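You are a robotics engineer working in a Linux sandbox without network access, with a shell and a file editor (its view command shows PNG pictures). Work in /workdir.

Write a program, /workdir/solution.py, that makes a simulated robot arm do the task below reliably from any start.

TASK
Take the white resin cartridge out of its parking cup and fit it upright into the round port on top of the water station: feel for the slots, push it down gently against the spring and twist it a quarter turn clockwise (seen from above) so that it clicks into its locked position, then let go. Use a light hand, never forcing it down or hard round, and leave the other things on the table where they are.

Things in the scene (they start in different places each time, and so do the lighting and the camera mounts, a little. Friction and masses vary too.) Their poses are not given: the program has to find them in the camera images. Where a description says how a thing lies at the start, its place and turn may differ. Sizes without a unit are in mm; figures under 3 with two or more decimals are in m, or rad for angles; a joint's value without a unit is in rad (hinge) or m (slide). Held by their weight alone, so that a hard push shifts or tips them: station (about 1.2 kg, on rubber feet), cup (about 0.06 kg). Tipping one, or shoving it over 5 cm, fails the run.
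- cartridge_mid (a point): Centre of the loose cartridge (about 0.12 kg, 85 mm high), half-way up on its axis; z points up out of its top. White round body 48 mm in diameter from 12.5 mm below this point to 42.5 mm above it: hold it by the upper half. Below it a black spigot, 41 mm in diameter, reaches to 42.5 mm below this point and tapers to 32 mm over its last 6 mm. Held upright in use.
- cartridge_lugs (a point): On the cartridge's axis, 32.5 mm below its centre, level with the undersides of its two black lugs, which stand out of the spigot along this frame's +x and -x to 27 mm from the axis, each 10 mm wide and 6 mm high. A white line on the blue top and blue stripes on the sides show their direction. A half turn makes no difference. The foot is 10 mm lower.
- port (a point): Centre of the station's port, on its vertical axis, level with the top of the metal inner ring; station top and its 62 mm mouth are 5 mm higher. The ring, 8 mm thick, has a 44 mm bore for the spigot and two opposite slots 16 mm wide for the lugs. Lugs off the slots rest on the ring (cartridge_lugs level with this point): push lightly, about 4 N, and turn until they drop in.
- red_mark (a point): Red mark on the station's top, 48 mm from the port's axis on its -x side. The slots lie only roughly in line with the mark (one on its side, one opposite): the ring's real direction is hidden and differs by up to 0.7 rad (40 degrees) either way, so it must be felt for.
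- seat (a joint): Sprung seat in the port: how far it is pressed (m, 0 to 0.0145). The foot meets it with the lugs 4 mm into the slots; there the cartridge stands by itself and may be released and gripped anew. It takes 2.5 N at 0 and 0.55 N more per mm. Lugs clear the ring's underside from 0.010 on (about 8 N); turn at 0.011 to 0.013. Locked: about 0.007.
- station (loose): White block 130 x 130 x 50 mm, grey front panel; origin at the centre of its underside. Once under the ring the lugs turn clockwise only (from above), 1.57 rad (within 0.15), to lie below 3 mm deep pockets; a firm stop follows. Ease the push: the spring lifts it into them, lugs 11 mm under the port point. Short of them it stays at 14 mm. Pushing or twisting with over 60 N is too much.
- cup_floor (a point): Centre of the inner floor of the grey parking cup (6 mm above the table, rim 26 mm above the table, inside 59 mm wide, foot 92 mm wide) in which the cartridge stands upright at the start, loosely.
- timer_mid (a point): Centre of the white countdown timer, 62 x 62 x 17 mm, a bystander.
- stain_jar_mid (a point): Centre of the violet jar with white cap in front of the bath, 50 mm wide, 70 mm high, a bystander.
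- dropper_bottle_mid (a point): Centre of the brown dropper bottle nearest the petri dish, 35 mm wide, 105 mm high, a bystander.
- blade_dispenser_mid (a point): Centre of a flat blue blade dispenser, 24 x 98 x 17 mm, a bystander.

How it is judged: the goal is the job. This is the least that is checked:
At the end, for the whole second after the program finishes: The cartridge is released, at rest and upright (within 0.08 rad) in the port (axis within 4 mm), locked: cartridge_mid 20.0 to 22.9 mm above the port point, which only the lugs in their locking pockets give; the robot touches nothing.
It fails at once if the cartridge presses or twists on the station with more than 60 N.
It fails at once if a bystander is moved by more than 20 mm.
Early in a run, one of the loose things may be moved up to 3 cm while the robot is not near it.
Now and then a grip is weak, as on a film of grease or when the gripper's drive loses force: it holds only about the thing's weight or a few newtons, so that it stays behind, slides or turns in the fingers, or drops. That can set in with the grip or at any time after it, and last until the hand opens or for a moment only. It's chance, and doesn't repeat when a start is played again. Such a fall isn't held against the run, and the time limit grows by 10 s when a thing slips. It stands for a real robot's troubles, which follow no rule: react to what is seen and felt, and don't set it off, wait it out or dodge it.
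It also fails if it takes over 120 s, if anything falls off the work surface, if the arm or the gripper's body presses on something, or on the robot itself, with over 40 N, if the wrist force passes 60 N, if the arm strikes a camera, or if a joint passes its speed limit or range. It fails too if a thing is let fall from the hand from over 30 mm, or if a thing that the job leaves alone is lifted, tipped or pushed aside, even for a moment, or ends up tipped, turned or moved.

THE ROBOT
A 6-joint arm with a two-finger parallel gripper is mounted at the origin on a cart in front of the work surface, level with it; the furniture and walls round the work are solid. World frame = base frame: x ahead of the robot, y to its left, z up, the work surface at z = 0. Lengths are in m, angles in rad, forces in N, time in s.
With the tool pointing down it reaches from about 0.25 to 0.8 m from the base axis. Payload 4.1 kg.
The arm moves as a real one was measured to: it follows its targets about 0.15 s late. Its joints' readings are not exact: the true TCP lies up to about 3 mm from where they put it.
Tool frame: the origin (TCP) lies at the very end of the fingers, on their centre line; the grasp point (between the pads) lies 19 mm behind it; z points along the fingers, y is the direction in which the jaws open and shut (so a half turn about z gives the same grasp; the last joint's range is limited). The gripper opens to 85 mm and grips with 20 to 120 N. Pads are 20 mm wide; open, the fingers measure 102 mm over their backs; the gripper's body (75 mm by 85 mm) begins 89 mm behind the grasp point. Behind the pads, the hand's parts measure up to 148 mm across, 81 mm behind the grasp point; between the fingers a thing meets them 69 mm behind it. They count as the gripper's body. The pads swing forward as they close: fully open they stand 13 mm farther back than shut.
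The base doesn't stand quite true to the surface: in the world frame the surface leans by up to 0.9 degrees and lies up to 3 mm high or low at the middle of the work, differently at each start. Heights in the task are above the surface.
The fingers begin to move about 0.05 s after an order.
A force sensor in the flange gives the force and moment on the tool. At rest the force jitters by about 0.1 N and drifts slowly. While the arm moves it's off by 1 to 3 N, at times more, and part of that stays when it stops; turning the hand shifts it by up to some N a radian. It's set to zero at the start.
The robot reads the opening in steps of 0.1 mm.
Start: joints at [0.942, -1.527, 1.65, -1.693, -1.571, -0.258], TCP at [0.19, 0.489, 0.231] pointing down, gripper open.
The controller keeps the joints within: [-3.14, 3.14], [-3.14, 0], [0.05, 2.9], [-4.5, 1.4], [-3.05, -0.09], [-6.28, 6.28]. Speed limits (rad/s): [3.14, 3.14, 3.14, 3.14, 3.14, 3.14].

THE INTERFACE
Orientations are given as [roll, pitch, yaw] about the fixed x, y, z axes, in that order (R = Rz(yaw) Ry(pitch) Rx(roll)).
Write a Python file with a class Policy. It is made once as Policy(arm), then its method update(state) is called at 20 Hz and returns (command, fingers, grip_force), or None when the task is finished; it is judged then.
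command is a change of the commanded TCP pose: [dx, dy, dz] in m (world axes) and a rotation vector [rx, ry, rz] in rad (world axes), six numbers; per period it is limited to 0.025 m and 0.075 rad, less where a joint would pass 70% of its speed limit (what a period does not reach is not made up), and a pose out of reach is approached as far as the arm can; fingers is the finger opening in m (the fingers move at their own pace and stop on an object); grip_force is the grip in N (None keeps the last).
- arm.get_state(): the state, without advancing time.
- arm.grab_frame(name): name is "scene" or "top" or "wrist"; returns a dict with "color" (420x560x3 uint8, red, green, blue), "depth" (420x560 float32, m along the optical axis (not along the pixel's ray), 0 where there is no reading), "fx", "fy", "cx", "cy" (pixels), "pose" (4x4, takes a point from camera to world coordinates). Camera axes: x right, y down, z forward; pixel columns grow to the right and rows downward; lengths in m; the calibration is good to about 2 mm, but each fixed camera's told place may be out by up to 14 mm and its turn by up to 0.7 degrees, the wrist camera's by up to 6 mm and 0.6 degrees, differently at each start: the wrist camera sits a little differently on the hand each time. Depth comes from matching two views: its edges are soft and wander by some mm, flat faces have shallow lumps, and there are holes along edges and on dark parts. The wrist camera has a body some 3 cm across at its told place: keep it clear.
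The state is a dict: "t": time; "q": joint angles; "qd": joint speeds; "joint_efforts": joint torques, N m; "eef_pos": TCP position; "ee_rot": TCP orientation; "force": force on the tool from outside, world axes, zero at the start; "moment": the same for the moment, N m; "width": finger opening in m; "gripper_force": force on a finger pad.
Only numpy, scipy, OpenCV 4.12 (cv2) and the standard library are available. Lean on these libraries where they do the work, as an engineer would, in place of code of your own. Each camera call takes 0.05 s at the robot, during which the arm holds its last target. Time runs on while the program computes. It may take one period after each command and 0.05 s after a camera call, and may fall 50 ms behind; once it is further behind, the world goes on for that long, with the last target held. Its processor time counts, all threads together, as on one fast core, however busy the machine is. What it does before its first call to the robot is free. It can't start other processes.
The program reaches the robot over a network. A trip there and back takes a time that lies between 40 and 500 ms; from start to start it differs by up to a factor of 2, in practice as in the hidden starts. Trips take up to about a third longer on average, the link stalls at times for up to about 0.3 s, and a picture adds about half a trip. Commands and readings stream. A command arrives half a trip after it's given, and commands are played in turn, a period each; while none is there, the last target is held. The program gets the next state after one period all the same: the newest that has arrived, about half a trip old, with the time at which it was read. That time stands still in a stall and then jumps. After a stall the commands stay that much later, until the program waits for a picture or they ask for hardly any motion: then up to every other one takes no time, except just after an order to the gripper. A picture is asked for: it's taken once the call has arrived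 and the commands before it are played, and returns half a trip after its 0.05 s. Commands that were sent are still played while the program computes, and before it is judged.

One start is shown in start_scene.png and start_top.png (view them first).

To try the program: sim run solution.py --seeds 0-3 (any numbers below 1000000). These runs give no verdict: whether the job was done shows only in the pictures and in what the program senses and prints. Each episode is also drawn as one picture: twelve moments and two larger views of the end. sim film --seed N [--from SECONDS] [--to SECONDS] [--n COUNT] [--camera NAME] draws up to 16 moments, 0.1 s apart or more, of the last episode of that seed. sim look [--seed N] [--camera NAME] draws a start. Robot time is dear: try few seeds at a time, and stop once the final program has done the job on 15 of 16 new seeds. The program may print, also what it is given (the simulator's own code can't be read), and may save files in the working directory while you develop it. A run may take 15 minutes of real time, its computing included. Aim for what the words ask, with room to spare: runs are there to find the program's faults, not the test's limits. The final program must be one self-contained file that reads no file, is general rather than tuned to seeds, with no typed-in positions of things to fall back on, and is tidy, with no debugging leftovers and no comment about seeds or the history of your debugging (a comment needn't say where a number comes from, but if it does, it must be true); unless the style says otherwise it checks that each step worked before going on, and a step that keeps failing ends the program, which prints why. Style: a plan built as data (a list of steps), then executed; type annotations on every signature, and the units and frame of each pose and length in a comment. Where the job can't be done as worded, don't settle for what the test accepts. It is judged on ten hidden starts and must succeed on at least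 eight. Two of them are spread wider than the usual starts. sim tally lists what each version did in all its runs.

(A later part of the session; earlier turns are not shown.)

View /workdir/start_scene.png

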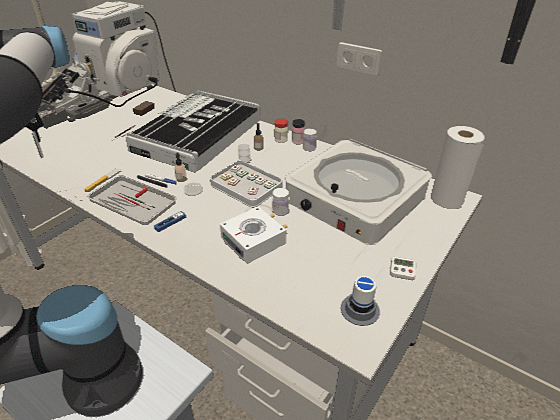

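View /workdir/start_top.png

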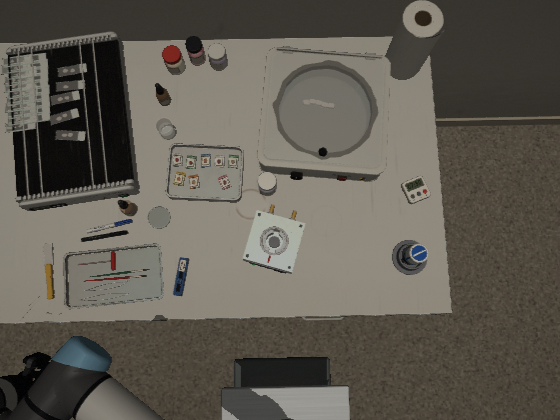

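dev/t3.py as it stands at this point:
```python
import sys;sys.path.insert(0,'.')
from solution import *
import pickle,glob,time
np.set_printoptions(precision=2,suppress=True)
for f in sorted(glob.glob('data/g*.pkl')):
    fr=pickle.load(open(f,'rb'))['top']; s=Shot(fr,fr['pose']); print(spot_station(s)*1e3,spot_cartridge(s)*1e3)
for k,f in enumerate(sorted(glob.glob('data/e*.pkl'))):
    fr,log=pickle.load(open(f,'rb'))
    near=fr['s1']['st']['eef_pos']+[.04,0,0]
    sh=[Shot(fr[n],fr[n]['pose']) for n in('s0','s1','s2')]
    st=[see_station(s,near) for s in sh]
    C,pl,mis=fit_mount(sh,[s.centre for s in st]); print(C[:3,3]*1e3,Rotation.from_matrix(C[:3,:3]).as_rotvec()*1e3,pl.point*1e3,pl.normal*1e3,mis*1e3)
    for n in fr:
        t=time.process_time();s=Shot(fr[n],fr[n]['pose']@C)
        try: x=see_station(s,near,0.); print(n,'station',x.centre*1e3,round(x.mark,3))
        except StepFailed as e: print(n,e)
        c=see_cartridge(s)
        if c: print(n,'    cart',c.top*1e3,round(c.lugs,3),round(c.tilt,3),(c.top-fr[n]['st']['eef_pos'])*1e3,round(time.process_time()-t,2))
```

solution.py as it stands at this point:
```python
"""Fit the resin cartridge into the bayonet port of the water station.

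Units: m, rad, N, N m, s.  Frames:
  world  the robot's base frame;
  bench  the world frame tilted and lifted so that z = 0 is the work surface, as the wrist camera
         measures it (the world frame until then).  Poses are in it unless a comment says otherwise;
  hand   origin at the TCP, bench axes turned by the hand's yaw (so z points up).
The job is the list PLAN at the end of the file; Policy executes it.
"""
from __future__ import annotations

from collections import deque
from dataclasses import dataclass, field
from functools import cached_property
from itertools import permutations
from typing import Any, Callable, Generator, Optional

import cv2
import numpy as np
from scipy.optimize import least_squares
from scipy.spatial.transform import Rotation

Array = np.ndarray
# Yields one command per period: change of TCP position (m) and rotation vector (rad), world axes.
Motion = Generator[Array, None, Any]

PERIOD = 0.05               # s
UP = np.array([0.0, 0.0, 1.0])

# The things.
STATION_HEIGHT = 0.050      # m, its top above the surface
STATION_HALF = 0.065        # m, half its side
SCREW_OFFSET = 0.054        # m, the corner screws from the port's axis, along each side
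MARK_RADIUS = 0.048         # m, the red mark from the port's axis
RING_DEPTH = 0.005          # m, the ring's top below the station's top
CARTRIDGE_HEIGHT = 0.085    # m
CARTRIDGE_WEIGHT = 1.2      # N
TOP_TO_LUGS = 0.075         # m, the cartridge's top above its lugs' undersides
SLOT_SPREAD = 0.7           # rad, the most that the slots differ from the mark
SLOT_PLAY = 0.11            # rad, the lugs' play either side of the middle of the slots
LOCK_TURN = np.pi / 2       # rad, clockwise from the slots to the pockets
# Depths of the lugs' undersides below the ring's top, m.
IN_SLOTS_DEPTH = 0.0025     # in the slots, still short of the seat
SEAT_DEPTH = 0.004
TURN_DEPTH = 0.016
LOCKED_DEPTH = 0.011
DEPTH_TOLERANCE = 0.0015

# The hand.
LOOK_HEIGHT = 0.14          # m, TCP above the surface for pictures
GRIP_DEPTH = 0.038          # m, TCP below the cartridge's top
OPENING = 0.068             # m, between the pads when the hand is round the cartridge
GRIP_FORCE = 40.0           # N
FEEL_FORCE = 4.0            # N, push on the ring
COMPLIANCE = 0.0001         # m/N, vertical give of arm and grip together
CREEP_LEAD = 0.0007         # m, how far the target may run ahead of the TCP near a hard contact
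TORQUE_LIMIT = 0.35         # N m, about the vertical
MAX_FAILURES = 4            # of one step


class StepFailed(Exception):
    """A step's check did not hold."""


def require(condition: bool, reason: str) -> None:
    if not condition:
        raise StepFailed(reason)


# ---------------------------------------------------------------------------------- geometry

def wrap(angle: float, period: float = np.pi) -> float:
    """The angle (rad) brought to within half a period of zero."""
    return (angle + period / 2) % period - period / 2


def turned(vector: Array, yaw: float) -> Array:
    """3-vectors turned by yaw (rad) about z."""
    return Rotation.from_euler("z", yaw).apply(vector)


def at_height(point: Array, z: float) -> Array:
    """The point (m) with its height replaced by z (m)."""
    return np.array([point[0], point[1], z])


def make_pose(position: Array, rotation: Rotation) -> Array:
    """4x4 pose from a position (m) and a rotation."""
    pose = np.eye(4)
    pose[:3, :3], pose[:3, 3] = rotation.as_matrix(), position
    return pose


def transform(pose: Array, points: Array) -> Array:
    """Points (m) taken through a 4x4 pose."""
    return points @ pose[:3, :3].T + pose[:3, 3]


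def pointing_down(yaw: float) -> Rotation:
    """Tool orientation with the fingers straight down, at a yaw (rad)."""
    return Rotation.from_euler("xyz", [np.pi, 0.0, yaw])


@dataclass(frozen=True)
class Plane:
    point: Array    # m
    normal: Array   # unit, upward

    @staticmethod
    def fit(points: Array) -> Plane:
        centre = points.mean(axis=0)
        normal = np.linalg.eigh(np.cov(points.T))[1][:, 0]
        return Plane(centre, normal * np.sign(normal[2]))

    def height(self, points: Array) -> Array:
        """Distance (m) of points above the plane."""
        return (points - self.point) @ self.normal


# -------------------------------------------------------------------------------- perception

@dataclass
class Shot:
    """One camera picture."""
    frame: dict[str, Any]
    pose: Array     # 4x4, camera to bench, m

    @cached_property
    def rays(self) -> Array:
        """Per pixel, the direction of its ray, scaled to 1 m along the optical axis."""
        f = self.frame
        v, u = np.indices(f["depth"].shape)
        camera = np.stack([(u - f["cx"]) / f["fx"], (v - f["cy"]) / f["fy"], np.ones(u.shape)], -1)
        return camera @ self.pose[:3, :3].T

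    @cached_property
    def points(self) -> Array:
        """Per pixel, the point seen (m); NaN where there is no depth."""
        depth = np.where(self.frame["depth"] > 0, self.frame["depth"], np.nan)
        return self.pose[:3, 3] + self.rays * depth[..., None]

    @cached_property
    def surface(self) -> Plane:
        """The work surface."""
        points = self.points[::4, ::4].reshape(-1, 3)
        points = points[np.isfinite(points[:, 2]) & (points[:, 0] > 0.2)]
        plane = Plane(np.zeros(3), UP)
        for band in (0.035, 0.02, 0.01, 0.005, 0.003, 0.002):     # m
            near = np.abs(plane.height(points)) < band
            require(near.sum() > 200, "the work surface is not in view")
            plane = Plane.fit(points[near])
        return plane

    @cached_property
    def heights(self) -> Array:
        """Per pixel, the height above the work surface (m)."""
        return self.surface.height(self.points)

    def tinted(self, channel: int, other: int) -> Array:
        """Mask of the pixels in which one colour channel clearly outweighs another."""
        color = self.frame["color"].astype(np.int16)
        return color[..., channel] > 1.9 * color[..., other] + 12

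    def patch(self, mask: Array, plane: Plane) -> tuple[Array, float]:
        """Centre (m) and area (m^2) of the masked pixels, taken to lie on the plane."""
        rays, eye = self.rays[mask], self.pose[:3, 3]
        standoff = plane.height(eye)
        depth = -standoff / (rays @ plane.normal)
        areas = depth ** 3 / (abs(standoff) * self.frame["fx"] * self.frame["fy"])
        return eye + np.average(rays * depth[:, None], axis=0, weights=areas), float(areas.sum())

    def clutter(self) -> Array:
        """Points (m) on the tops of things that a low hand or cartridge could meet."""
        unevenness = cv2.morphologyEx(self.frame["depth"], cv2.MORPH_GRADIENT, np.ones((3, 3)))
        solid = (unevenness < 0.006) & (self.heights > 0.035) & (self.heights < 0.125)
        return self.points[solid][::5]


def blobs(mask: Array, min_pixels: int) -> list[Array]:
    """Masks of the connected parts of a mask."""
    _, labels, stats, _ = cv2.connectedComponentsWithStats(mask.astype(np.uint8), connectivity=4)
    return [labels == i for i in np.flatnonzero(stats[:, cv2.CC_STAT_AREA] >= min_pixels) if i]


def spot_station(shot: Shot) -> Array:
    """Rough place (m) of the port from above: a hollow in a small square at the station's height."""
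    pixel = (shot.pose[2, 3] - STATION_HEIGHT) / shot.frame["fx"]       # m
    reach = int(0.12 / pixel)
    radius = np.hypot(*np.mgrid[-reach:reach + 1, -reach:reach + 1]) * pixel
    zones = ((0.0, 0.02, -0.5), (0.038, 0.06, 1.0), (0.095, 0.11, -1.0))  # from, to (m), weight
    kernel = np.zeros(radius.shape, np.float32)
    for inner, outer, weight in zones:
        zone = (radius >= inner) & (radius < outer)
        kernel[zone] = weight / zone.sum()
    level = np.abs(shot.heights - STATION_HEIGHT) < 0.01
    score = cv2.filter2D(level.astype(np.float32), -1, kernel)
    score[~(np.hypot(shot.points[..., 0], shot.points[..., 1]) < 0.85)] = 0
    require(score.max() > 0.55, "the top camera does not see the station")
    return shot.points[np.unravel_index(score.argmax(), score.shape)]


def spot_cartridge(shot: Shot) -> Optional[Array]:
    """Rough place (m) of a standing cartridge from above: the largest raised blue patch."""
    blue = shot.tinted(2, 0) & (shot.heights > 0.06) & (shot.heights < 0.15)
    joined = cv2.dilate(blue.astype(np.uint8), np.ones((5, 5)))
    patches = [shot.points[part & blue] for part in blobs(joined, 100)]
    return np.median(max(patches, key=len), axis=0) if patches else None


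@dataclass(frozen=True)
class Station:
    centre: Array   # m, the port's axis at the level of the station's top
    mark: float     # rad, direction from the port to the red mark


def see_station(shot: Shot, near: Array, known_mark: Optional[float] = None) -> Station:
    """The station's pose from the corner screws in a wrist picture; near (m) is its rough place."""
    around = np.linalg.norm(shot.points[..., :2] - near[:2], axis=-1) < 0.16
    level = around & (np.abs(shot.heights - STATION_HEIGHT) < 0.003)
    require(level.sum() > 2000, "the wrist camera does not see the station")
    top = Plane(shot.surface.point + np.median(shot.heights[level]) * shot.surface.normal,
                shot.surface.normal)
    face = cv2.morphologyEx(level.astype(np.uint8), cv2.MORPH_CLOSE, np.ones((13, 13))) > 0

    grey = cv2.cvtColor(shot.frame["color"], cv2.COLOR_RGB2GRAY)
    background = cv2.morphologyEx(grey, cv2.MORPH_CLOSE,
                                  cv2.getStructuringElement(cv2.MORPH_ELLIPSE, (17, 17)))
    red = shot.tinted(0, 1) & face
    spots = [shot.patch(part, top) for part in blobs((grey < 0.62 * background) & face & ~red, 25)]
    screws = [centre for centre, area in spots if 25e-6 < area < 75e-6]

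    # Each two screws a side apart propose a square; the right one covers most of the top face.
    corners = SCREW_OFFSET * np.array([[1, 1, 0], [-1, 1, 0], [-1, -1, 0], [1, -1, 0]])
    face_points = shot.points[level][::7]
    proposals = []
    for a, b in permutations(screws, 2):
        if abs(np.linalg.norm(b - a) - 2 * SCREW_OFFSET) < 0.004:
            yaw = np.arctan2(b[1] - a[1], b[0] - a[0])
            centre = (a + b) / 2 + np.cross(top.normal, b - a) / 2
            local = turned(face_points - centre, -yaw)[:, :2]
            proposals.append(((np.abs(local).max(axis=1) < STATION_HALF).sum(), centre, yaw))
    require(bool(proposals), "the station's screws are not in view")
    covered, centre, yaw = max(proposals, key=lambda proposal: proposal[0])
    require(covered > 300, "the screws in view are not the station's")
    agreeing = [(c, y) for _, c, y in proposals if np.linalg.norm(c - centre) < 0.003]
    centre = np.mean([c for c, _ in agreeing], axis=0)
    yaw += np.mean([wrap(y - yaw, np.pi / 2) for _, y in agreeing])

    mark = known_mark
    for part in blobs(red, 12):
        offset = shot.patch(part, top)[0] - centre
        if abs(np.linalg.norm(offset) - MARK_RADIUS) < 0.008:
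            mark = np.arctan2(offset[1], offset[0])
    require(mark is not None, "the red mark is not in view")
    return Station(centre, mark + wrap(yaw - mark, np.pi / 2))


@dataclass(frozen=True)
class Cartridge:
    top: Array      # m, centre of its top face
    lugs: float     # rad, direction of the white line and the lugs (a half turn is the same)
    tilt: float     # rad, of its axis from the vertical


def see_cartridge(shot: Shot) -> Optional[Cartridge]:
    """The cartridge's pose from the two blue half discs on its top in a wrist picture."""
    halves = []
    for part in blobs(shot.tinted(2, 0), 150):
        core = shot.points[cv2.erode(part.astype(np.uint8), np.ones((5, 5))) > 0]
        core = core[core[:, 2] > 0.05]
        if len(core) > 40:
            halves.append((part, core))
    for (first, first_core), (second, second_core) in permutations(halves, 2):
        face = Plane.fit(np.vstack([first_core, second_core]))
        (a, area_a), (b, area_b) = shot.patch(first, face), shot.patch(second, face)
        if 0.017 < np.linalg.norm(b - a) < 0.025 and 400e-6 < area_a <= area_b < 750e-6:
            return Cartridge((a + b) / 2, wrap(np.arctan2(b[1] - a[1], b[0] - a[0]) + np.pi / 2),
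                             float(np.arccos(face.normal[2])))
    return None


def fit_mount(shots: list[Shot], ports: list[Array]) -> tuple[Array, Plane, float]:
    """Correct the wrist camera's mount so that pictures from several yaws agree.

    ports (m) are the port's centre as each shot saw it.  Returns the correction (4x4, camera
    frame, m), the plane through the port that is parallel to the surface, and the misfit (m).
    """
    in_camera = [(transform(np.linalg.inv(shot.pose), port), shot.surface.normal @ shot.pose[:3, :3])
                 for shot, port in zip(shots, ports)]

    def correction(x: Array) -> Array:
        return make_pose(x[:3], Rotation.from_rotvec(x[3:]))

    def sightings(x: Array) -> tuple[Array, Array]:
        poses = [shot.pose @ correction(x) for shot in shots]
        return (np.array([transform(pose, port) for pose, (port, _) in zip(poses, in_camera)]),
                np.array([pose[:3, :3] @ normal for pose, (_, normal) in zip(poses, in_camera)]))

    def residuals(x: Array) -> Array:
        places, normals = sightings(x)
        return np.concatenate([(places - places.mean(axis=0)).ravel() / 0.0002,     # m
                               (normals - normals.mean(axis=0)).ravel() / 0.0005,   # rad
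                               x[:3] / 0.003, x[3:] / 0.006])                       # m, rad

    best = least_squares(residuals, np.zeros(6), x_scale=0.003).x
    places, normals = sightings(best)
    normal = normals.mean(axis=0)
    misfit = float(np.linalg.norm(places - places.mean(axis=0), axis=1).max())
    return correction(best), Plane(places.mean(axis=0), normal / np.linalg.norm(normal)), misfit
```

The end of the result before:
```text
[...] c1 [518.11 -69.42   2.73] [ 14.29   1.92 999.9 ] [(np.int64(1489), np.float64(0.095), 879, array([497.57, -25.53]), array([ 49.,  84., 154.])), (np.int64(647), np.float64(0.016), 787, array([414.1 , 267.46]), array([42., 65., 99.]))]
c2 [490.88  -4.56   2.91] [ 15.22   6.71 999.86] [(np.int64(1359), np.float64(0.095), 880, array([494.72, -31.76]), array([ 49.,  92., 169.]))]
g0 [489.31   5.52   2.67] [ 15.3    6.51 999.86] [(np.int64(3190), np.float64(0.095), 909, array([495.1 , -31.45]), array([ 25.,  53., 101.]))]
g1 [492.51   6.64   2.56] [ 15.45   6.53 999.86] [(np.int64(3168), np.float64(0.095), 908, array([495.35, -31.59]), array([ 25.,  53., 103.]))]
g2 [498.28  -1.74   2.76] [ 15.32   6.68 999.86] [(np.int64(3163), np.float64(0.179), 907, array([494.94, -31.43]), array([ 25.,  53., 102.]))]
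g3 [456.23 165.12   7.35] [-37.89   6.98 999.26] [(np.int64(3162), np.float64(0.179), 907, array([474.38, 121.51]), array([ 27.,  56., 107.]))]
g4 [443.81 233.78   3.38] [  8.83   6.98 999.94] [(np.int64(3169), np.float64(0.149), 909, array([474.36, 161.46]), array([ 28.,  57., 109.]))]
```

```bash
cd /workdir; python3 - <<'E'
s=open('solution.py').read()
s=s.replace("SCREW_OFFSET = 0.054 ","SCREW_OFFSET = 0.055 ")
s=s.replace('''        plane = Plane(np.zeros(3), UP)
        for band in (0.035, 0.02, 0.01, 0.005, 0.003, 0.002):     # m
''','''        counts, edges = np.histogram(points[:, 2], bins=14, range=(-0.035, 0.035))
        plane = Plane(edges[counts.argmax():][:2].mean() * UP, UP)
        for band in (0.006, 0.006, 0.006, 0.006, 0.004, 0.003, 0.002):     # m
''')
s=s.replace("1.9 * color[..., other] + 12","1.5 * color[..., other] + 10")
a=s.index('    def patch(');b=s.index('    def clutter')
s=s[:a]+'''    def project(self, mask: Array, plane: Plane) -> tuple[Array, Array]:
        """The masked pixels, taken to lie on the plane: their places (m) and areas (m^2)."""
        rays, eye = self.rays[mask], self.pose[:3, 3]
        standoff = plane.height(eye)
        depth = -standoff / (rays @ plane.normal)
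        return (eye + rays * depth[:, None],
                depth ** 3 / (standoff * self.frame["fx"] * self.frame["fy"]))

    def patch(self, mask: Array, plane: Plane) -> tuple[Array, float]:
        """Centre (m) and area (m^2) of the masked pixels, taken to lie on the plane."""
        places, areas = self.project(mask, plane)
        return np.average(places, axis=0, weights=areas), float(areas.sum())

'''+s[b:]
a=s.index('def see_cartridge(');b=s.index('def fit_mount')
s=s[:a]+'''def see_cartridge(shot: Shot) -> Optional[Cartridge]:
    """The cartridge's pose from the blue disc and white line on its top, in a wrist picture."""
    blue = shot.tinted(2, 0)
    for part in blobs(cv2.dilate(blue.astype(np.uint8), np.ones((3, 3))), 500):
        outline = cv2.convexHull(cv2.findNonZero((part & blue).astype(np.uint8)))
        disc = cv2.fillConvexPoly(np.zeros(blue.shape, np.uint8), outline, 1)
        inside = cv2.erode(disc, cv2.getStructuringElement(cv2.MORPH_ELLIPSE, (5, 5))) > 0
        core = shot.points[inside & (shot.points[..., 2] > 0.05)]
        line = inside & ~blue
        if len(core) < 300 or line.sum() < 50:
            continue
        face = Plane.fit(core)
        centre, area = shot.patch(disc > 0, face)
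        if abs(area / BLUE_DISC_AREA - 1) < 0.1:
            along = np.linalg.eigh(np.cov(shot.project(line, face)[0].T))[1][:, 2]
            return Cartridge(centre, wrap(np.arctan2(along[1], along[0])),
                             float(np.arccos(face.normal[2])))
    return None


'''+s[b:]
s=s.replace("TOP_TO_LUGS =","BLUE_DISC_AREA = 0.00114    # m^2, on the cartridge's top\nTOP_TO_LUGS =")
s=s.replace("    corners = SCREW_OFFSET * np.array([[1, 1, 0], [-1, 1, 0], [-1, -1, 0], [1, -1, 0]])\n","")
open('solution.py','w').write(s)
E
sed 's/^        if abs(area . BLUE/        print("area",area*1e6)\n&/' solution.py > dev/solution.py; sed -i "s/insert(0,'.')/insert(0,'dev')/" dev/t3.py;  OPENBLAS_NUM_THREADS=1 python3 dev/t3.py; rm dev/solution.py
```

```text
[ 532.35 -317.09   32.14] [518.74 208.81 101.06]
[ 519.63 -270.92   32.96] [506.24  45.22  96.72]
[ 489.04 -245.26   26.45] [420.06  32.46  86.6 ]
[478.63 162.87  24.43] [487.02 -12.52  81.36]
[494.1   13.78  17.68] [ 436.27 -188.96   80.71]
[511.52  67.93  19.24] [468.53 -69.89  77.67]
[-2.48 -2.83 -0.75] [1.27 8.54 2.75] [ 520.42 -282.82   51.9 ] [  1.91  -4.57 999.99] 0.15441593294538214
s0 station [ 520.39 -282.79   51.85] 2.766
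s1 station [ 520.42 -282.88   51.81] 2.766
s2 station [ 520.44 -282.77   52.05] 2.767
c0 the wrist camera does not see the station
area 1115.2102134826125
c0     cart [498.06  44.19  96.63] 0.056 0.008 [ -8.68   1.32 -43.37] 0.03
c1 the wrist camera does not see the station
area 1120.3838202538896
c1     cart [498.6   43.9   96.69] 0.049 0.005 [ -8.13   1.03 -43.31] 0.03
c2 the wrist camera does not see the station
area 1106.2223625394663
c2     cart [498.85  44.57  96.67] 0.048 0.006 [ -7.88   1.7  -43.33] 0.03
g0 the wrist camera does not see the station
area 1113.8963574880454
g0     cart [499.01  44.92  97.02] 0.051 0.004 [ 0.54  0.67 40.33] 0.03
g1 the wrist camera does not see the station
area 1117.5161750631166
g1     cart [499.18  44.83  96.96] 0.052 0.003 [ 0.33  0.67 39.82] 0.03
g2 the wrist camera does not see the station
area 1117.2073411938059
g2     cart [498.8   44.93 179.7 ] 0.051 0.006 [ 0.4   0.69 39.81] 0.03
g3 station [ 520.44 -282.83   51.88] 2.766
area 1119.7908769911046
g3     cart [ 519.99 -310.18  179.62] 0.05 0.006 [ 0.41  0.65 39.75] 0.04
g4 station [ 520.77 -282.98   52.11] 2.764
area 1116.5990870291537
g4     cart [ 520.02 -270.15  149.65] 0.05 0.004 [ 0.45  0.71 39.77] 0.04
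[ 4.13 -1.51 -0.4 ] [2.6  3.17 0.26] [511.56 133.74  52.94] [ 11.14   3.73 999.93] 0.210778156514194
s0 station [511.51 133.74  52.73] -2.77
s1 station [511.6  133.7   52.95] -2.769
area 1065.5953136447527
s1     cart [501.46 -28.54  95.79] 0.849 0.01 [  62.82 -191.4   -44.22] 0.04
s2 station [511.57 133.78  53.12] -2.77
c0 station [508.65 133.64  52.  ] -2.767
area 1097.565374221501
c0     cart [498.81 -30.48  95.09] 0.849 0.013 [ 11.68 -18.04 -44.91] 0.04
c1 station [509.45 133.28  52.09] -2.77
area 1101.3190790375727
c1     cart [499.65 -30.46  95.01] 0.847 0.008 [ 12.51 -17.94 -44.99] 0.04
c2 station [509.7  133.67  52.24] -2.768
area 1106.9597845947048
c2     cart [499.86 -29.62  94.97] 0.848 0.017 [ 12.73 -17.1  -45.04] 0.04
g0 station [509.65 133.89  52.09] -2.769
area 1103.34295379632
g0     cart [499.83 -29.56  94.72] 0.846 0.007 [ 0.62  0.53 39.57] 0.04
g1 station [509.58 133.9   52.04] -2.769
area 1107.3505778395584
g1     cart [500.07 -29.68  94.68] 0.846 0.008 [ 0.49  0.55 39.04] 0.04
g2 station [509.5  133.66  52.22] -2.767
area 1103.593256603625
g2     cart [499.68 -29.53 178.9 ] 0.845 0.01 [ 0.54  0.55 39.01] 0.04
g3 station [511.52 133.8   52.75] 0.373
area 1104.9637774466191
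g3     cart [479.11 123.4  178.9 ] 0.845 0.009 [ 0.54  0.57 38.99] 0.04
g4 station [511.96 133.92  52.83] 0.371
area 1107.8451902143215
g4     cart [479.11 163.35 148.88] 0.844 0.01 [ 0.56  0.53 38.94] 0.05
```

```bash
cd /workdir; sed -i 's/^BLUE_DISC_AREA = 0.00114 /BLUE_DISC_AREA = 0.00111 /; s/^from functools/from enum import IntEnum\nfrom functools/' solution.py; cat >> solution.py <<'E'


# -------------------------------------------------------------------------------------- hand

class Hand:
    """The arm's target and readings in the bench frame, and its basic motions."""

    def __init__(self, arm: Any) -> None:
        self.arm = arm
        self.readings = deque([arm.get_state()], maxlen=3)      # newest last
        self.bench = np.eye(4)                                  # world to bench, m
        self.mount = np.eye(4)                                  # wrist camera correction, m
        self.world_target = np.array(self.state["eef_pos"])     # m, world
        self.world_turn = Rotation.from_euler("xyz", self.state["ee_rot"])
        self.target_yaw = float(self.state["ee_rot"][2])        # rad, not wrapped
        self.zero = np.zeros(4)                                 # force (N) and torque about z (N m)
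        self.opening = 0.085                                    # m, as ordered

    def read(self, state: dict[str, Any]) -> None:
        if state["t"] > self.state["t"]:
            self.readings.append(state)

    @property
    def state(self) -> dict[str, Any]:
        return self.readings[-1]

    @property
    def target(self) -> Array:
        """Commanded TCP position, m."""
        return transform(self.bench, self.world_target)

    @property
    def position(self) -> Array:
        """Measured TCP position, m."""
        return transform(self.bench, np.asarray(self.state["eef_pos"]))

    @property
    def yaw(self) -> float:
        """Measured yaw, rad, within a half turn of the commanded one."""
        return self.target_yaw + wrap(self.state["ee_rot"][2] - self.target_yaw, 2 * np.pi)

    @property
    def load(self) -> Array:
        """Force (N) and torque about z (N m) on the tool since the last zeroing, smoothed."""
        return np.median([[*s["force"], s["moment"][2]] for s in self.readings], axis=0) - self.zero

    @property
    def push(self) -> float:
        """Force (N) with which the tool presses down."""
        return float(self.load[2])

    @property
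    def filled(self) -> bool:
        """Whether the fingers stand at the cartridge's width."""
        return 0.042 < self.state["width"] < 0.051

    def go(self, position: Array, yaw: float) -> Array:
        """The command that makes this position (m) and yaw (rad) the target."""
        to_world = np.linalg.inv(self.bench)
        place = transform(to_world, position)
        turn = Rotation.from_matrix(to_world[:3, :3]) * pointing_down(yaw)
        command = np.r_[place - self.world_target, (turn * self.world_turn.inv()).as_rotvec()]
        self.world_target, self.world_turn, self.target_yaw = place, turn, yaw
        return command

    def wait(self, seconds: float) -> Motion:
        for _ in range(round(seconds / PERIOD)):
            yield np.zeros(6)

    def glide(self, position: Array, yaw: float, speed: float = 0.3,
              watch: Optional[Callable[[], None]] = None) -> Motion:
        """Move the target smoothly to a position (m) and yaw (rad), at up to speed (m/s)."""
        start, start_yaw = self.target, self.target_yaw
        distance, angle = np.linalg.norm(position - start), abs(yaw - start_yaw)
        seconds = max(np.pi / 2 * distance / speed, np.pi / 2 * angle / MAX_YAW_RATE,
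                      np.sqrt(5 * distance), np.sqrt(angle), PERIOD)
        for phase in np.linspace(0, np.pi, int(np.ceil(seconds / PERIOD)) + 1)[1:]:
            share = (1 - np.cos(phase)) / 2
            if watch:
                watch()
            yield self.go(start + share * (position - start), start_yaw + share * (yaw - start_yaw))

    def rise(self, z: float) -> Motion:
        """Move straight up to height z (m), if below it."""
        if self.target[2] < z:
            yield from self.glide(at_height(self.target, z), self.target_yaw, 0.15)

    def settle(self) -> Motion:
        """Wait until the readings show the arm at rest at its target."""
        for _ in range(round(3.0 / PERIOD)):
            yield np.zeros(6)
            if (np.linalg.norm(self.position - self.target) < 0.002
                    and abs(self.yaw - self.target_yaw) < 0.02
                    and max(np.abs(s["qd"]).max() for s in self.readings) < 0.005):
                return
        raise StepFailed("the arm does not reach its target")

    def set_zero(self) -> Motion:
        """Take the present load as zero."""
        loads = []
        for _ in range(4):
            yield np.zeros(6)
            loads.append(self.load)
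        self.zero = self.zero + np.mean(loads, axis=0)

    def look(self, camera: str = "wrist") -> Motion:
        """Let the arm come to rest and return a Shot."""
        yield from self.wait(0.3)
        frame = self.arm.grab_frame(camera)
        self.read(self.arm.get_state())
        mount = self.mount if camera == "wrist" else np.eye(4)
        return Shot(frame, self.bench @ frame["pose"] @ mount)

    def open(self) -> Motion:
        self.opening = OPENING
        for _ in range(round(3.0 / PERIOD)):
            yield np.zeros(6)
            if self.state["width"] > OPENING - 0.003:
                return
        raise StepFailed("the fingers do not open")

    def close(self) -> Motion:
        self.opening = 0.0
        for _ in range(round(3.0 / PERIOD)):
            yield np.zeros(6)
            widths = [s["width"] for s in self.readings]
            if max(widths) < OPENING - 0.01 and np.ptp(widths) < 0.0003:
                return

    def creep(self, z: float, arrived: Callable[[], bool]) -> Motion:
        """Move up or down to height z (m) until arrived() holds; return whether it did.

        The target stays just ahead of the measured TCP, which bounds the force of a hard contact
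        however late the readings are.
        """
        sign = np.sign(z - self.position[2])
        for _ in range(round(15.0 / PERIOD)):
            if arrived():
                return True
            if sign * (z - self.position[2]) < 0.0002:
                return False
            ahead = self.position[2] + sign * CREEP_LEAD
            step = np.clip(ahead - self.target[2], -CREEP_SPEED * PERIOD, CREEP_SPEED * PERIOD)
            yield self.go(self.target + step * UP, self.target_yaw)
        raise StepFailed("the arm makes no headway")


# ------------------------------------------------------------------------------------- steps

class Stage(IntEnum):
    """How far the cartridge has got."""
    OUTSIDE = 0
    ON_RING = 1
    IN_SLOTS = 2
    TURNED = 3
    LOCKED = 4


@dataclass(frozen=True)
class Hold:
    """How the cartridge sits in the hand."""
    top: Array      # m, centre of its top, hand frame
    lugs: float     # rad, hand frame


@dataclass
class Job:
    """What the steps know and share."""
    hand: Hand
    home: Array                                 # m, world: the TCP's start, out of the top view
    rough_port: Optional[Array] = None          # m, world, from the top camera
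    rough_cartridge: Optional[Array] = None     # m, world, from the top camera
    station: Optional[Station] = None
    cartridge: Optional[Cartridge] = None       # as last seen standing free
    gripped: Optional[Hold] = None              # the hold as the fingers closed; None when open
    hold: Optional[Hold] = None                 # the hold as last seen
    stage: Stage = Stage.OUTSIDE
    ring_level: float = 0.0                     # m, cartridge's top when its lugs rest on the ring
    slots: Optional[float] = None               # rad, direction of the slots
    clutter: list[Array] = field(default_factory=list)      # m, points on things nearby

    @property
    def depth(self) -> float:
        """Depth (m) of the held cartridge's lugs below the ring's top."""
        return self.ring_level - self.hand.position[2] - self.hold.top[2]

    def on_axis(self, depth: float, yaw: float) -> Array:
        """TCP position (m) that has the held cartridge on the port's axis at a depth (m)."""
        return at_height(self.station.centre, self.ring_level - depth) - turned(self.hold.top, yaw)

    def obstacles(self) -> Array:
        """The clutter (m) without the cartridge where it stands."""
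        points = np.vstack(self.clutter)
        return points[np.linalg.norm(points[:, :2] - self.cartridge.top[:2], axis=1) > 0.036]

    def search_start(self) -> float:
        """Direction (rad) of the lugs just anticlockwise of everywhere the slots can be."""
        return self.station.mark + SLOT_SPREAD + SLOT_PLAY + 0.08

    def search_start_yaw(self) -> float:
        """Hand yaw (rad) for search_start that leaves the most room for the turns to come."""
        return ROOMY_YAW + wrap(self.search_start() - self.hold.lugs - ROOMY_YAW)


def survey(job: Job) -> Motion:
    """Find the station and the cartridge roughly with the top camera."""
    hand = job.hand
    home = transform(hand.bench, job.home)
    if np.linalg.norm(hand.target - home) > 0.01:
        yield from hand.rise(home[2])
        yield from hand.glide(home, hand.target_yaw)
    frame = (yield from hand.look("top")).frame
    shot = Shot(frame, frame["pose"])
    if job.station is None:
        job.rough_port = spot_station(shot)
    job.rough_cartridge = spot_cartridge(shot)
    require(job.rough_cartridge is not None, "the top camera sees no standing cartridge")


def measure_station(job: Job) -> Motion:
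    """View the port from three yaws: this gives its place, the surface and the camera's mount."""
    hand = job.hand
    port, mark = job.rough_port, None
    shots, ports = [], []
    for yaw in CALIBRATION_YAWS:
        yield from hand.glide(at_height(port, LOOK_HEIGHT + 0.005), yaw)
        shot = yield from hand.look()
        seen = see_station(shot, port, mark)
        port, mark = seen.centre, seen.mark
        shots.append(shot)
        ports.append(port)
    mount, top, misfit = fit_mount(shots, ports)
    require(misfit < 0.001, f"the views of the station disagree by {misfit * 1000:.1f} mm")
    level = Rotation.align_vectors(UP, top.normal)[0]
    hand.mount = mount
    hand.bench = make_pose((STATION_HEIGHT - level.apply(top.point)[2]) * UP, level)
    job.station = Station(transform(hand.bench, top.point), mark)
    job.ring_level = STATION_HEIGHT - RING_DEPTH + TOP_TO_LUGS
    job.clutter = [Shot(s.frame, hand.bench @ s.pose @ mount).clutter() for s in shots]


def stage_of(job: Job, cartridge: Cartridge) -> Stage:
    """The stage that a cartridge standing free has reached."""
    depth = job.ring_level - cartridge.top[2]
    if np.linalg.norm((cartridge.top - job.station.centre)[:2]) > 0.008 or depth < -0.004:
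        return Stage.OUTSIDE
    if depth < IN_SLOTS_DEPTH:
        return Stage.ON_RING
    if abs(depth - LOCKED_DEPTH) < DEPTH_TOLERANCE:
        return Stage.LOCKED
    return Stage.IN_SLOTS


def find_cartridge(job: Job) -> Motion:
    """Measure the free cartridge with the wrist camera, going to it first if it is not at hand."""
    hand = job.hand
    hand.opening = OPENING
    if job.cartridge is None:
        rough = transform(hand.bench, job.rough_cartridge)
        above = at_height(rough, max(LOOK_HEIGHT, rough[2] + 0.045))
        yield from hand.rise(above[2])
        yield from hand.glide(above, 0.0)
    shot = yield from hand.look()
    job.cartridge = see_cartridge(shot)
    require(job.cartridge is not None, "the wrist camera does not see the cartridge's top")
    require(job.cartridge.tilt < MAX_TILT, "the cartridge does not stand upright")
    job.stage = stage_of(job, job.cartridge)
    if job.stage == Stage.OUTSIDE:
        job.clutter.append(shot.clutter())
    if job.stage == Stage.IN_SLOTS and job.slots is None:
        job.slots = job.cartridge.lugs


def choose_grip_yaw(job: Job) -> float:
    """A yaw (rad) that keeps the fingers clear and needs little turning before and after."""
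    cartridge, points = job.cartridge, job.obstacles()
    points = points[points[:, 2] > cartridge.top[2] - GRIP_DEPTH - 0.012] - cartridge.top
    points = points[np.linalg.norm(points[:, :2], axis=1) < 0.12]

    def cost(yaw: float) -> float:
        fingers = np.abs(turned(points, -yaw)[:, :2]) - [0.0, OPENING / 2 + 0.005]
        gap = np.linalg.norm(fingers, axis=1).min(initial=0.03)       # m
        off_roomy = wrap(job.search_start() - (cartridge.lugs - yaw) - ROOMY_YAW)
        return -300 * gap + abs(off_roomy) + 0.3 * abs(yaw - 0.5)

    return min(np.linspace(-1.2, 2.0, 33), key=cost)


def see_hold(job: Job) -> Motion:
    """Look at how the cartridge sits in the hand; return the Shot."""
    hand = job.hand
    shot = yield from hand.look()
    seen = see_cartridge(shot)
    require(seen is not None and hand.filled, "the cartridge is not in the hand")
    job.hold = Hold(turned(seen.top - hand.position, -hand.yaw), wrap(seen.lugs - hand.yaw))
    require(np.linalg.norm(job.hold.top[:2]) < 0.015, "the cartridge is not between the pads")
    return shot


def check_hold(job: Job) -> Motion:
    """Fail if the cartridge has slid or turned in the fingers since they closed."""
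    yield from see_hold(job)
    slid = np.linalg.norm(job.hold.top - job.gripped.top)
    spun = abs(wrap(job.hold.lugs - job.gripped.lugs))
    require(slid < 0.0015 and spun < 0.06,
            f"the cartridge slipped in the fingers by {slid * 1000:.1f} mm and {spun:.2f} rad")


def grip(job: Job) -> Motion:
    """Take the cartridge by its upper half, from above."""
    hand = job.hand
    yaw = hand.target_yaw
    if hand.target[2] > job.cartridge.top[2]:
        if job.stage == Stage.OUTSIDE:
            yaw = choose_grip_yaw(job)
        yield from hand.glide(job.cartridge.top + 0.015 * UP, yaw)
        seen = see_cartridge((yield from hand.look()))
        require(seen is not None, "the cartridge is no longer under the hand")
        job.cartridge = seen
        if np.linalg.norm((seen.top - hand.target)[:2]) > 0.003:
            yield from hand.glide(seen.top + 0.015 * UP, yaw)
    yield from hand.glide(job.cartridge.top - GRIP_DEPTH * UP, yaw, 0.08)
    yield from hand.settle()
    yield from hand.set_zero()
    hand.zero[2] -= CARTRIDGE_WEIGHT
    yield from hand.close()
    yield from see_hold(job)
    job.gripped = job.hold


def lift(job: Job) -> Motion:
    """Raise the cartridge a little and see that it comes along."""
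    hand = job.hand
    yield from hand.glide(hand.target + 0.012 * UP, hand.target_yaw, 0.05)
    yield from check_hold(job)


def carry(job: Job) -> Motion:
    """Bring the cartridge over the port, and see that the station is where it was."""
    hand = job.hand

    def still_held() -> None:
        require(hand.filled, "the cartridge fell from the hand")

    way = np.linspace(hand.target[:2], job.station.centre[:2], 30)
    points = job.obstacles()
    below = np.linalg.norm(points[:, None, :2] - way, axis=2).min(axis=1) < 0.045
    foot = max(STATION_HEIGHT + 0.03, points[below, 2].max(initial=0.0) + 0.02)     # m
    z = foot + CARTRIDGE_HEIGHT - job.hold.top[2]
    yield from hand.glide(at_height(hand.target, z), hand.target_yaw, 0.15, still_held)
    for aside in (0.0, 0.0, -0.6, -1.2):        # rad; other yaws uncover other screws
        yaw = job.search_start_yaw() + aside
        yield from hand.glide(at_height(job.on_axis(0.0, yaw), z), yaw, 0.25, still_held)
        shot = yield from see_hold(job)
        try:
            seen = see_station(shot, job.station.centre, job.station.mark)
        except StepFailed:
            continue
        if np.linalg.norm((seen.centre - job.station.centre)[:2]) < 0.001:
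            return
        job.station = seen
    raise StepFailed("the station's place cannot be confirmed")


def land_on_ring(job: Job) -> Motion:
    """Lower the spigot into the bore until the lugs, turned away from the slots, meet the ring."""
    hand = job.hand
    yaw = job.search_start_yaw()
    if job.stage == Stage.ON_RING:
        yield from hand.glide(job.on_axis(-0.003, hand.target_yaw), hand.target_yaw)
        yield from hand.glide(job.on_axis(-0.003, yaw), yaw)
    else:
        yield from hand.glide(job.on_axis(-0.016, yaw), yaw, 0.08)
        yield from hand.glide(job.on_axis(-0.004, yaw), yaw, 0.02)
    yield from hand.settle()
    require(hand.push < 6.0, "the spigot does not enter the bore")
    yield from hand.set_zero()
    touched = yield from hand.creep(job.on_axis(0.003, yaw)[2], lambda: hand.push > 2.5)
    job.stage = Stage.ON_RING
    require(touched, "the ring is not felt")
    yield from check_hold(job)
    job.ring_level -= job.depth


def turn_until_light(job: Job, last_yaw: float) -> Motion:
    """Turn clockwise with a light push; return the yaw (rad) at which the push fell away."""
    hand = job.hand
    z = hand.target[2] + (hand.push - FEEL_FORCE) * COMPLIANCE
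    floor = z - 0.0006
    bearing_yaw = hand.yaw
    while hand.yaw > last_yaw:
        require(hand.filled, "the cartridge is not in the hand")
        require(abs(hand.load[3]) < TORQUE_LIMIT, "the cartridge will not turn on the ring")
        if hand.push < 0.3 * FEEL_FORCE:
            return bearing_yaw
        if hand.push > 0.6 * FEEL_FORCE:
            bearing_yaw = hand.yaw
        z = max(floor, z + (hand.push - FEEL_FORCE) * COMPLIANCE * PERIOD / 1.5)
        yaw = np.clip(hand.yaw - SLOT_PLAY, hand.target_yaw - 0.25 * PERIOD, hand.target_yaw)
        yield hand.go(at_height(job.on_axis(0.0, yaw), z), yaw)
    raise StepFailed("no slots were felt")


def feel_for_slots(job: Job) -> Motion:
    """Sweep the lugs over the ring until they drop into the slots."""
    hand = job.hand
    last_yaw = hand.target_yaw - 2 * (SLOT_SPREAD + SLOT_PLAY) - 0.4
    for _ in range(6):
        edge = yield from turn_until_light(job, last_yaw)
        yaw = edge - 0.75 * SLOT_PLAY
        yield from hand.glide(at_height(job.on_axis(0.0, yaw), hand.target[2]), yaw)
        blocked = yield from hand.creep(job.on_axis(0.0015, yaw)[2], lambda: hand.push > FEEL_FORCE)
        yield from check_hold(job)
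        if not blocked:
            job.slots = hand.yaw + job.hold.lugs
            job.stage = Stage.IN_SLOTS
            return
    raise StepFailed("the lugs do not go into the slots")


def press(job: Job) -> Motion:
    """Push the cartridge down against the spring until the lugs are under the ring."""
    hand = job.hand

    def gently() -> None:
        require(hand.push < 16.0, "the cartridge jams on its way down")

    spring = 2.5 + 550.0 * (TURN_DEPTH - SEAT_DEPTH)        # N
    goal = job.on_axis(TURN_DEPTH + spring * ARM_COMPLIANCE, hand.target_yaw)
    yield from hand.glide(goal, hand.target_yaw, 0.012, gently)
    yield from check_hold(job)
    require(abs(job.depth - TURN_DEPTH) < 0.001, f"the lugs are {job.depth * 1000:.1f} mm deep")


def twist(job: Job) -> Motion:
    """Turn the pressed cartridge clockwise until it is a quarter turn from the slots."""
    hand = job.hand
    done = wrap(job.slots - hand.yaw - job.hold.lugs - LOCK_TURN / 2) + LOCK_TURN / 2
    goal = hand.yaw - (LOCK_TURN - done)
    z, start = hand.target[2], hand.load
    for _ in range(round(20.0 / PERIOD)):
        if abs(hand.yaw - goal) < 0.01:
            break
        require(hand.push > start[2] - 4.0, "the push on the spring is lost")
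        if abs(hand.load[3] - start[3]) > TORQUE_LIMIT:
            require(abs(hand.yaw - goal) < 0.2, "the cartridge will not turn")
            goal = hand.yaw + 0.08      # off the end stop
        wanted = np.clip(goal, hand.yaw - 0.25, hand.yaw + 0.25)
        yaw = np.clip(wanted, hand.target_yaw - 0.5 * PERIOD, hand.target_yaw + 0.5 * PERIOD)
        yield hand.go(at_height(job.on_axis(0.0, yaw), z), yaw)
    yield from check_hold(job)
    require(abs(wrap(job.slots - LOCK_TURN - hand.yaw - job.hold.lugs)) < 0.2, "the turn is short")
    job.stage = Stage.TURNED


def ease_off(job: Job) -> Motion:
    """Let the spring lift the cartridge until it takes no more push."""
    hand = job.hand
    if job.depth > IN_SLOTS_DEPTH:
        highest = hand.position[2] + job.depth - IN_SLOTS_DEPTH
        yield from hand.creep(highest, lambda: hand.push < 2.5)


def click_in(job: Job) -> Motion:
    """Ease the push and feel that the lugs rise into their pockets."""
    yield from ease_off(job)
    require(abs(job.depth - LOCKED_DEPTH) < DEPTH_TOLERANCE, "the lugs miss their pockets")


def let_go(job: Job) -> Motion:
    job.gripped = job.hold = None
    yield from job.hand.open()


def confirm_locked(job: Job) -> Motion:
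    """See that the free cartridge stands at the height that only the pockets give."""
    yield from find_cartridge(job)
    require(job.stage == Stage.LOCKED, "the cartridge is not locked")


def withdraw(job: Job) -> Motion:
    yield from job.hand.rise(job.cartridge.top[2] + 0.05)
    yield from job.hand.settle()


# ---------------------------------------------------------------------------------- recovery

def look_afresh(job: Job) -> Motion:
    """Forget where the cartridge was, so that the bench is surveyed again."""
    job.cartridge = job.rough_cartridge = None
    job.stage = Stage.OUTSIDE
    yield from let_go(job)


def put_back(job: Job) -> Motion:
    """Stand the cartridge where it was picked up, and let go."""
    hand = job.hand
    if hand.filled:
        z = min(hand.target[2], job.cartridge.top[2] - job.hold.top[2] + 0.0005)
        yield from hand.glide(at_height(hand.target, z), hand.target_yaw, 0.03)
        yield from hand.settle()
    yield from let_go(job)


def free_the_hand(job: Job) -> Motion:
    """Leave the cartridge standing in the port, to be gripped anew; keep it if it is in the air."""
    hand = job.hand
    if not hand.filled:
        yield from look_afresh(job)
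    elif job.stage >= Stage.ON_RING:
        yield hand.go(at_height(hand.target, hand.target[2]), hand.yaw)
        yield from ease_off(job)
        yield from let_go(job)


# -------------------------------------------------------------------------------------- plan

@dataclass(frozen=True)
class Step:
    """After a failure, recover is run and the plan is gone through again, skipping what is done."""
    name: str
    run: Callable[[Job], Motion]
    needed: Callable[[Job], bool]
    recover: Callable[[Job], Motion]


def before(stage: Stage) -> Callable[[Job], bool]:
    return lambda job: job.stage < stage


def always(job: Job) -> bool:
    return True


PLAN = [
    Step("survey the bench", survey, lambda job: job.rough_cartridge is None, look_afresh),
    Step("measure the station", measure_station, lambda job: job.station is None, look_afresh),
    Step("find the cartridge", find_cartridge, lambda job: job.gripped is None, look_afresh),
    Step("grip it", grip, lambda job: job.gripped is None and job.stage < Stage.LOCKED, let_go),
    Step("lift it", lift, before(Stage.ON_RING), put_back),
    Step("carry it to the port", carry, before(Stage.ON_RING), free_the_hand),
    Step("land it on the ring", land_on_ring, before(Stage.IN_SLOTS), free_the_hand),
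    Step("feel for the slots", feel_for_slots, before(Stage.IN_SLOTS), free_the_hand),
    Step("press it down", press, before(Stage.TURNED), free_the_hand),
    Step("twist it", twist, before(Stage.TURNED), free_the_hand),
    Step("let it click in", click_in, before(Stage.LOCKED), free_the_hand),
    Step("let go", let_go, always, let_go),
    Step("confirm the lock", confirm_locked, always, let_go),
    Step("withdraw", withdraw, always, let_go),
]


def execute(plan: list[Step], job: Job) -> Motion:
    """Run the plan; give up, saying why, when a step keeps failing or its recovery does."""
    failures = Counter()
    while True:
        try:
            for step in plan:
                if step.needed(job):
                    yield from step.run(job)
            print("The cartridge is locked in the port.")
            return
        except StepFailed as failure:
            failures[step.name] += 1
            print(f"{job.hand.state['t']:.1f} s: could not {step.name}: {failure}")
        if failures[step.name] >= MAX_FAILURES:
            print(f"Giving up: '{step.name}' failed {MAX_FAILURES} times.")
            return
        try:
            yield from step.recover(job)
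        except StepFailed as failure:
            print(f"Giving up: no recovery from '{step.name}': {failure}")
            return


class Policy:
    def __init__(self, arm: Any) -> None:
        self.hand = Hand(arm)
        self.job = Job(self.hand, home=self.hand.world_target)
        self.commands = execute(PLAN, self.job)

    def update(self, state: dict[str, Any]) -> Optional[tuple[Array, float, float]]:
        self.hand.read(state)
        command = next(self.commands, None)
        return None if command is None else (command, self.hand.opening, GRIP_FORCE)
E
python3 - <<'E'
s=open('/workdir/solution.py').read()
s=s.replace("from collections import deque","from collections import Counter, deque")
s=s.replace("TORQUE_LIMIT =","""ARM_COMPLIANCE = 0.00006    # m/N, the part of it that shows in the TCP's readings
CREEP_SPEED = 0.003         # m/s
MAX_YAW_RATE = 1.3          # rad/s
CALIBRATION_YAWS = (1.2, -0.15, -1.5)   # rad
ROOMY_YAW = 1.4             # rad, from here the search and the twist keep the camera off the arm
MAX_TILT = 0.15             # rad, of a cartridge that can be gripped from above
TORQUE_LIMIT =""")
open('/workdir/solution.py','w').write(s)
E
cat > dev/suffix.py <<'E'

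import pickle as _pk, os as _os, dataclasses as _dc
_LOG=[];_FR=[];_CUR=['']
def _wrap(step):
    def run(job):
        _CUR[0]=step.name
        try:
            yield from step.run(job)
        finally:
            h=job.hand
            print(f"  [{h.state['t']:.1f}] {step.name}: load {np.round(h.load,2)} yaw {h.yaw:.2f}", (f"depth {job.depth*1e3:.2f} hold {np.round(job.hold.top*1e3,2)} {job.hold.lugs:.3f}" if job.hold else ''),
              (f"slots {wrap(job.slots-job.station.mark):.3f} ring {job.ring_level*1e3:.2f}" if step.name.startswith('feel') and job.slots is not None else ''),
              (f"off {np.round((job.cartridge.top-at_height(job.station.centre,job.ring_level))*1e3,2)} tilt {job.cartridge.tilt:.3f} turn {wrap(job.slots-job.cartridge.lugs-1.571):.3f}" if step.name.startswith('confirm') and job.cartridge else ''))
            _CUR[0]='recover'
    return _dc.replace(step,run=run)
PLAN=[_wrap(s) for s in PLAN]
_P=Policy
class _Arm:
    def __init__(s,a): s.a=a
    def get_state(s): return s.a.get_state()
    def grab_frame(s,n):
        f=s.a.grab_frame(n); _FR.append((_CUR[0],n,f,s.a.get_state())); return f
class Policy(_P):
    def __init__(s,arm): super().__init__(_Arm(arm))
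    def update(s,st):
        r=None
        try:
            r=super().update(st); h=s.hand
            _LOG.append((_CUR[0],st,h.position,h.target,h.yaw,h.target_yaw,h.load))
            return r
        finally:
            if r is None or (st['t']>118 and len(_LOG)%20==0):
                p=f'/workdir/data/r{_os.getpid()}.pkl'; _pk.dump((_LOG,_FR,s.hand.bench,s.hand.mount),open(p,'wb')); print('  saved',p)
E
cat > dev/run.sh <<'E'
cd /workdir; cat solution.py dev/suffix.py $2 > dev/dbg.py; sim run dev/dbg.py --seeds $1
E
sh dev/run.sh 0-1
```

```text
seed 0: ran (44.16 s, 0.07 s of it while the program computed)
  peaks (forces smoothed over 0.04 s; joint_speed as a share of its limit): {'wrist_N': 9.01, 'joint_speed': 0.4}
  printed:
      [0.6] survey the bench: load [-0.03  0.05 -0.23  0.  ] yaw 1.20   
      [10.3] measure the station: load [  0.8  -13.22   0.08  -0.13] yaw -1.50   
      [12.9] find the cartridge: load [ 5.12 -5.19  0.21 -0.07] yaw -0.00   
      [17.7] grip it: load [-0.74 -0.04  7.69  0.01] yaw 0.90 depth 26.47 hold [ 0.31  0.11 37.73] -0.850  
      [18.8] lift it: load [ 0.17  0.06 -0.43 -0.  ] yaw 0.90 depth 15.17 hold [3.500e-01 2.000e-02 3.761e+01] -0.849  
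      [22.1] carry it to the port: load [-2.39  1.36 -0.32  0.01] yaw 1.36 depth -44.85 hold [ 0.41  0.12 37.58] -0.850  
      [26.7] land it on the ring: load [-1.26  0.64  5.88 -0.  ] yaw 1.37 depth 0.00 hold [ 0.41  0.1  37.64] -0.849  
      [30.6] feel for the slots: load [ 1.92 -0.18  0.37 -0.01] yaw 1.04 depth 2.07 hold [ 0.33  0.08 37.62] -0.850 slots 0.561 ring 121.85 
      [33.2] press it down: load [-0.55  1.73  9.5  -0.01] yaw 1.04 depth 16.00 hold [ 0.34  0.12 37.66] -0.849  
      [37.6] twist it: load [ 6.02 -8.94  8.95 -0.08] yaw -0.53 depth 15.81 hold [ 0.24  0.07 37.65] -0.849  
      [39.8] let it click in: load [  7.73 -10.58   1.29  -0.08] yaw -0.53 depth 10.84 hold [ 0.24  0.07 37.65] -0.849  
      [40.3] let go: load [ 5.98 -8.97  1.16 -0.1 ] yaw -0.53   
      [41.0] confirm the lock: load [ 6.01 -9.01  0.8  -0.1 ] yaw -0.53   off [ -0.34   0.11 -10.83] tilt 0.005 turn -0.002
      [42.6] withdraw: load [ 5.81 -9.05  0.97 -0.1 ] yaw -0.53   
    The cartridge is locked in the port.
      saved /workdir/data/r1183.pkl
seed 1: ran (49.66 s, 0.06 s of it while the program computed)
  peaks (forces smoothed over 0.04 s; joint_speed as a share of its limit): {'wrist_N': 8.59, 'joint_speed': 0.46}
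  printed:
      [0.6] survey the bench: load [-0.09  0.18 -0.09  0.  ] yaw 1.20   
      [8.8] measure the station: load [-6.97  5.55 -0.07 -0.13] yaw -1.50   
      [11.5] find the cartridge: load [-5.2   0.29  0.21 -0.02] yaw -0.00   
      [17.1] grip it: load [-0.35  0.27  7.    0.01] yaw 1.00 depth 28.81 hold [ 0.33  0.18 37.41] -0.160  
      [18.3] lift it: load [ 0.08  0.48 -0.66  0.01] yaw 1.00 depth 17.43 hold [ 0.33  0.1  37.32] -0.159  
      [20.9] carry it to the port: load [ 1.38  1.18 -0.02 -0.01] yaw 1.42 depth -44.94 hold [-0.07  0.12 37.37] -0.159  
      [26.4] land it on the ring: load [-1.63  0.17  7.98  0.  ] yaw 1.42 depth 0.00 hold [ 0.29  0.18 37.38] -0.158  
      [34.1] feel for the slots: load [-4.82 -1.74 -0.12 -0.  ] yaw 0.35 depth 2.07 hold [ 0.33  0.13 37.36] -0.160 slots -0.185 ring 120.90 
      [36.9] press it down: load [-7.05 -1.69  8.37  0.  ] yaw 0.35 depth 16.02 hold [ 0.3   0.16 37.39] -0.160  
      [42.2] twist it: load [-8.11  3.57  8.7  -0.09] yaw -1.22 depth 15.87 hold [ 0.32  0.1  37.4 ] -0.161  
      [44.9] let it click in: load [-5.81  3.58  2.23 -0.1 ] yaw -1.22 depth 10.75 hold [ 0.32  0.1  37.4 ] -0.161  
      [45.4] let go: load [-8.1   3.88  0.54 -0.09] yaw -1.22   
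      [46.3] confirm the lock: load [-7.66  3.66  0.38 -0.1 ] yaw -1.22   off [-6.000e-01  1.000e-02 -1.076e+01] tilt 0.005 turn 0.001
      [48.1] withdraw: load [-7.92  3.83  0.43 -0.1 ] yaw -1.22   
    The cartridge is locked in the port.
      saved /workdir/data/r1184.pkl
seed 0 drawn, picture: /workdir/pics/film_10_0.png
seed 1 drawn, picture: /workdir/pics/film_10_1.png
2 run
```

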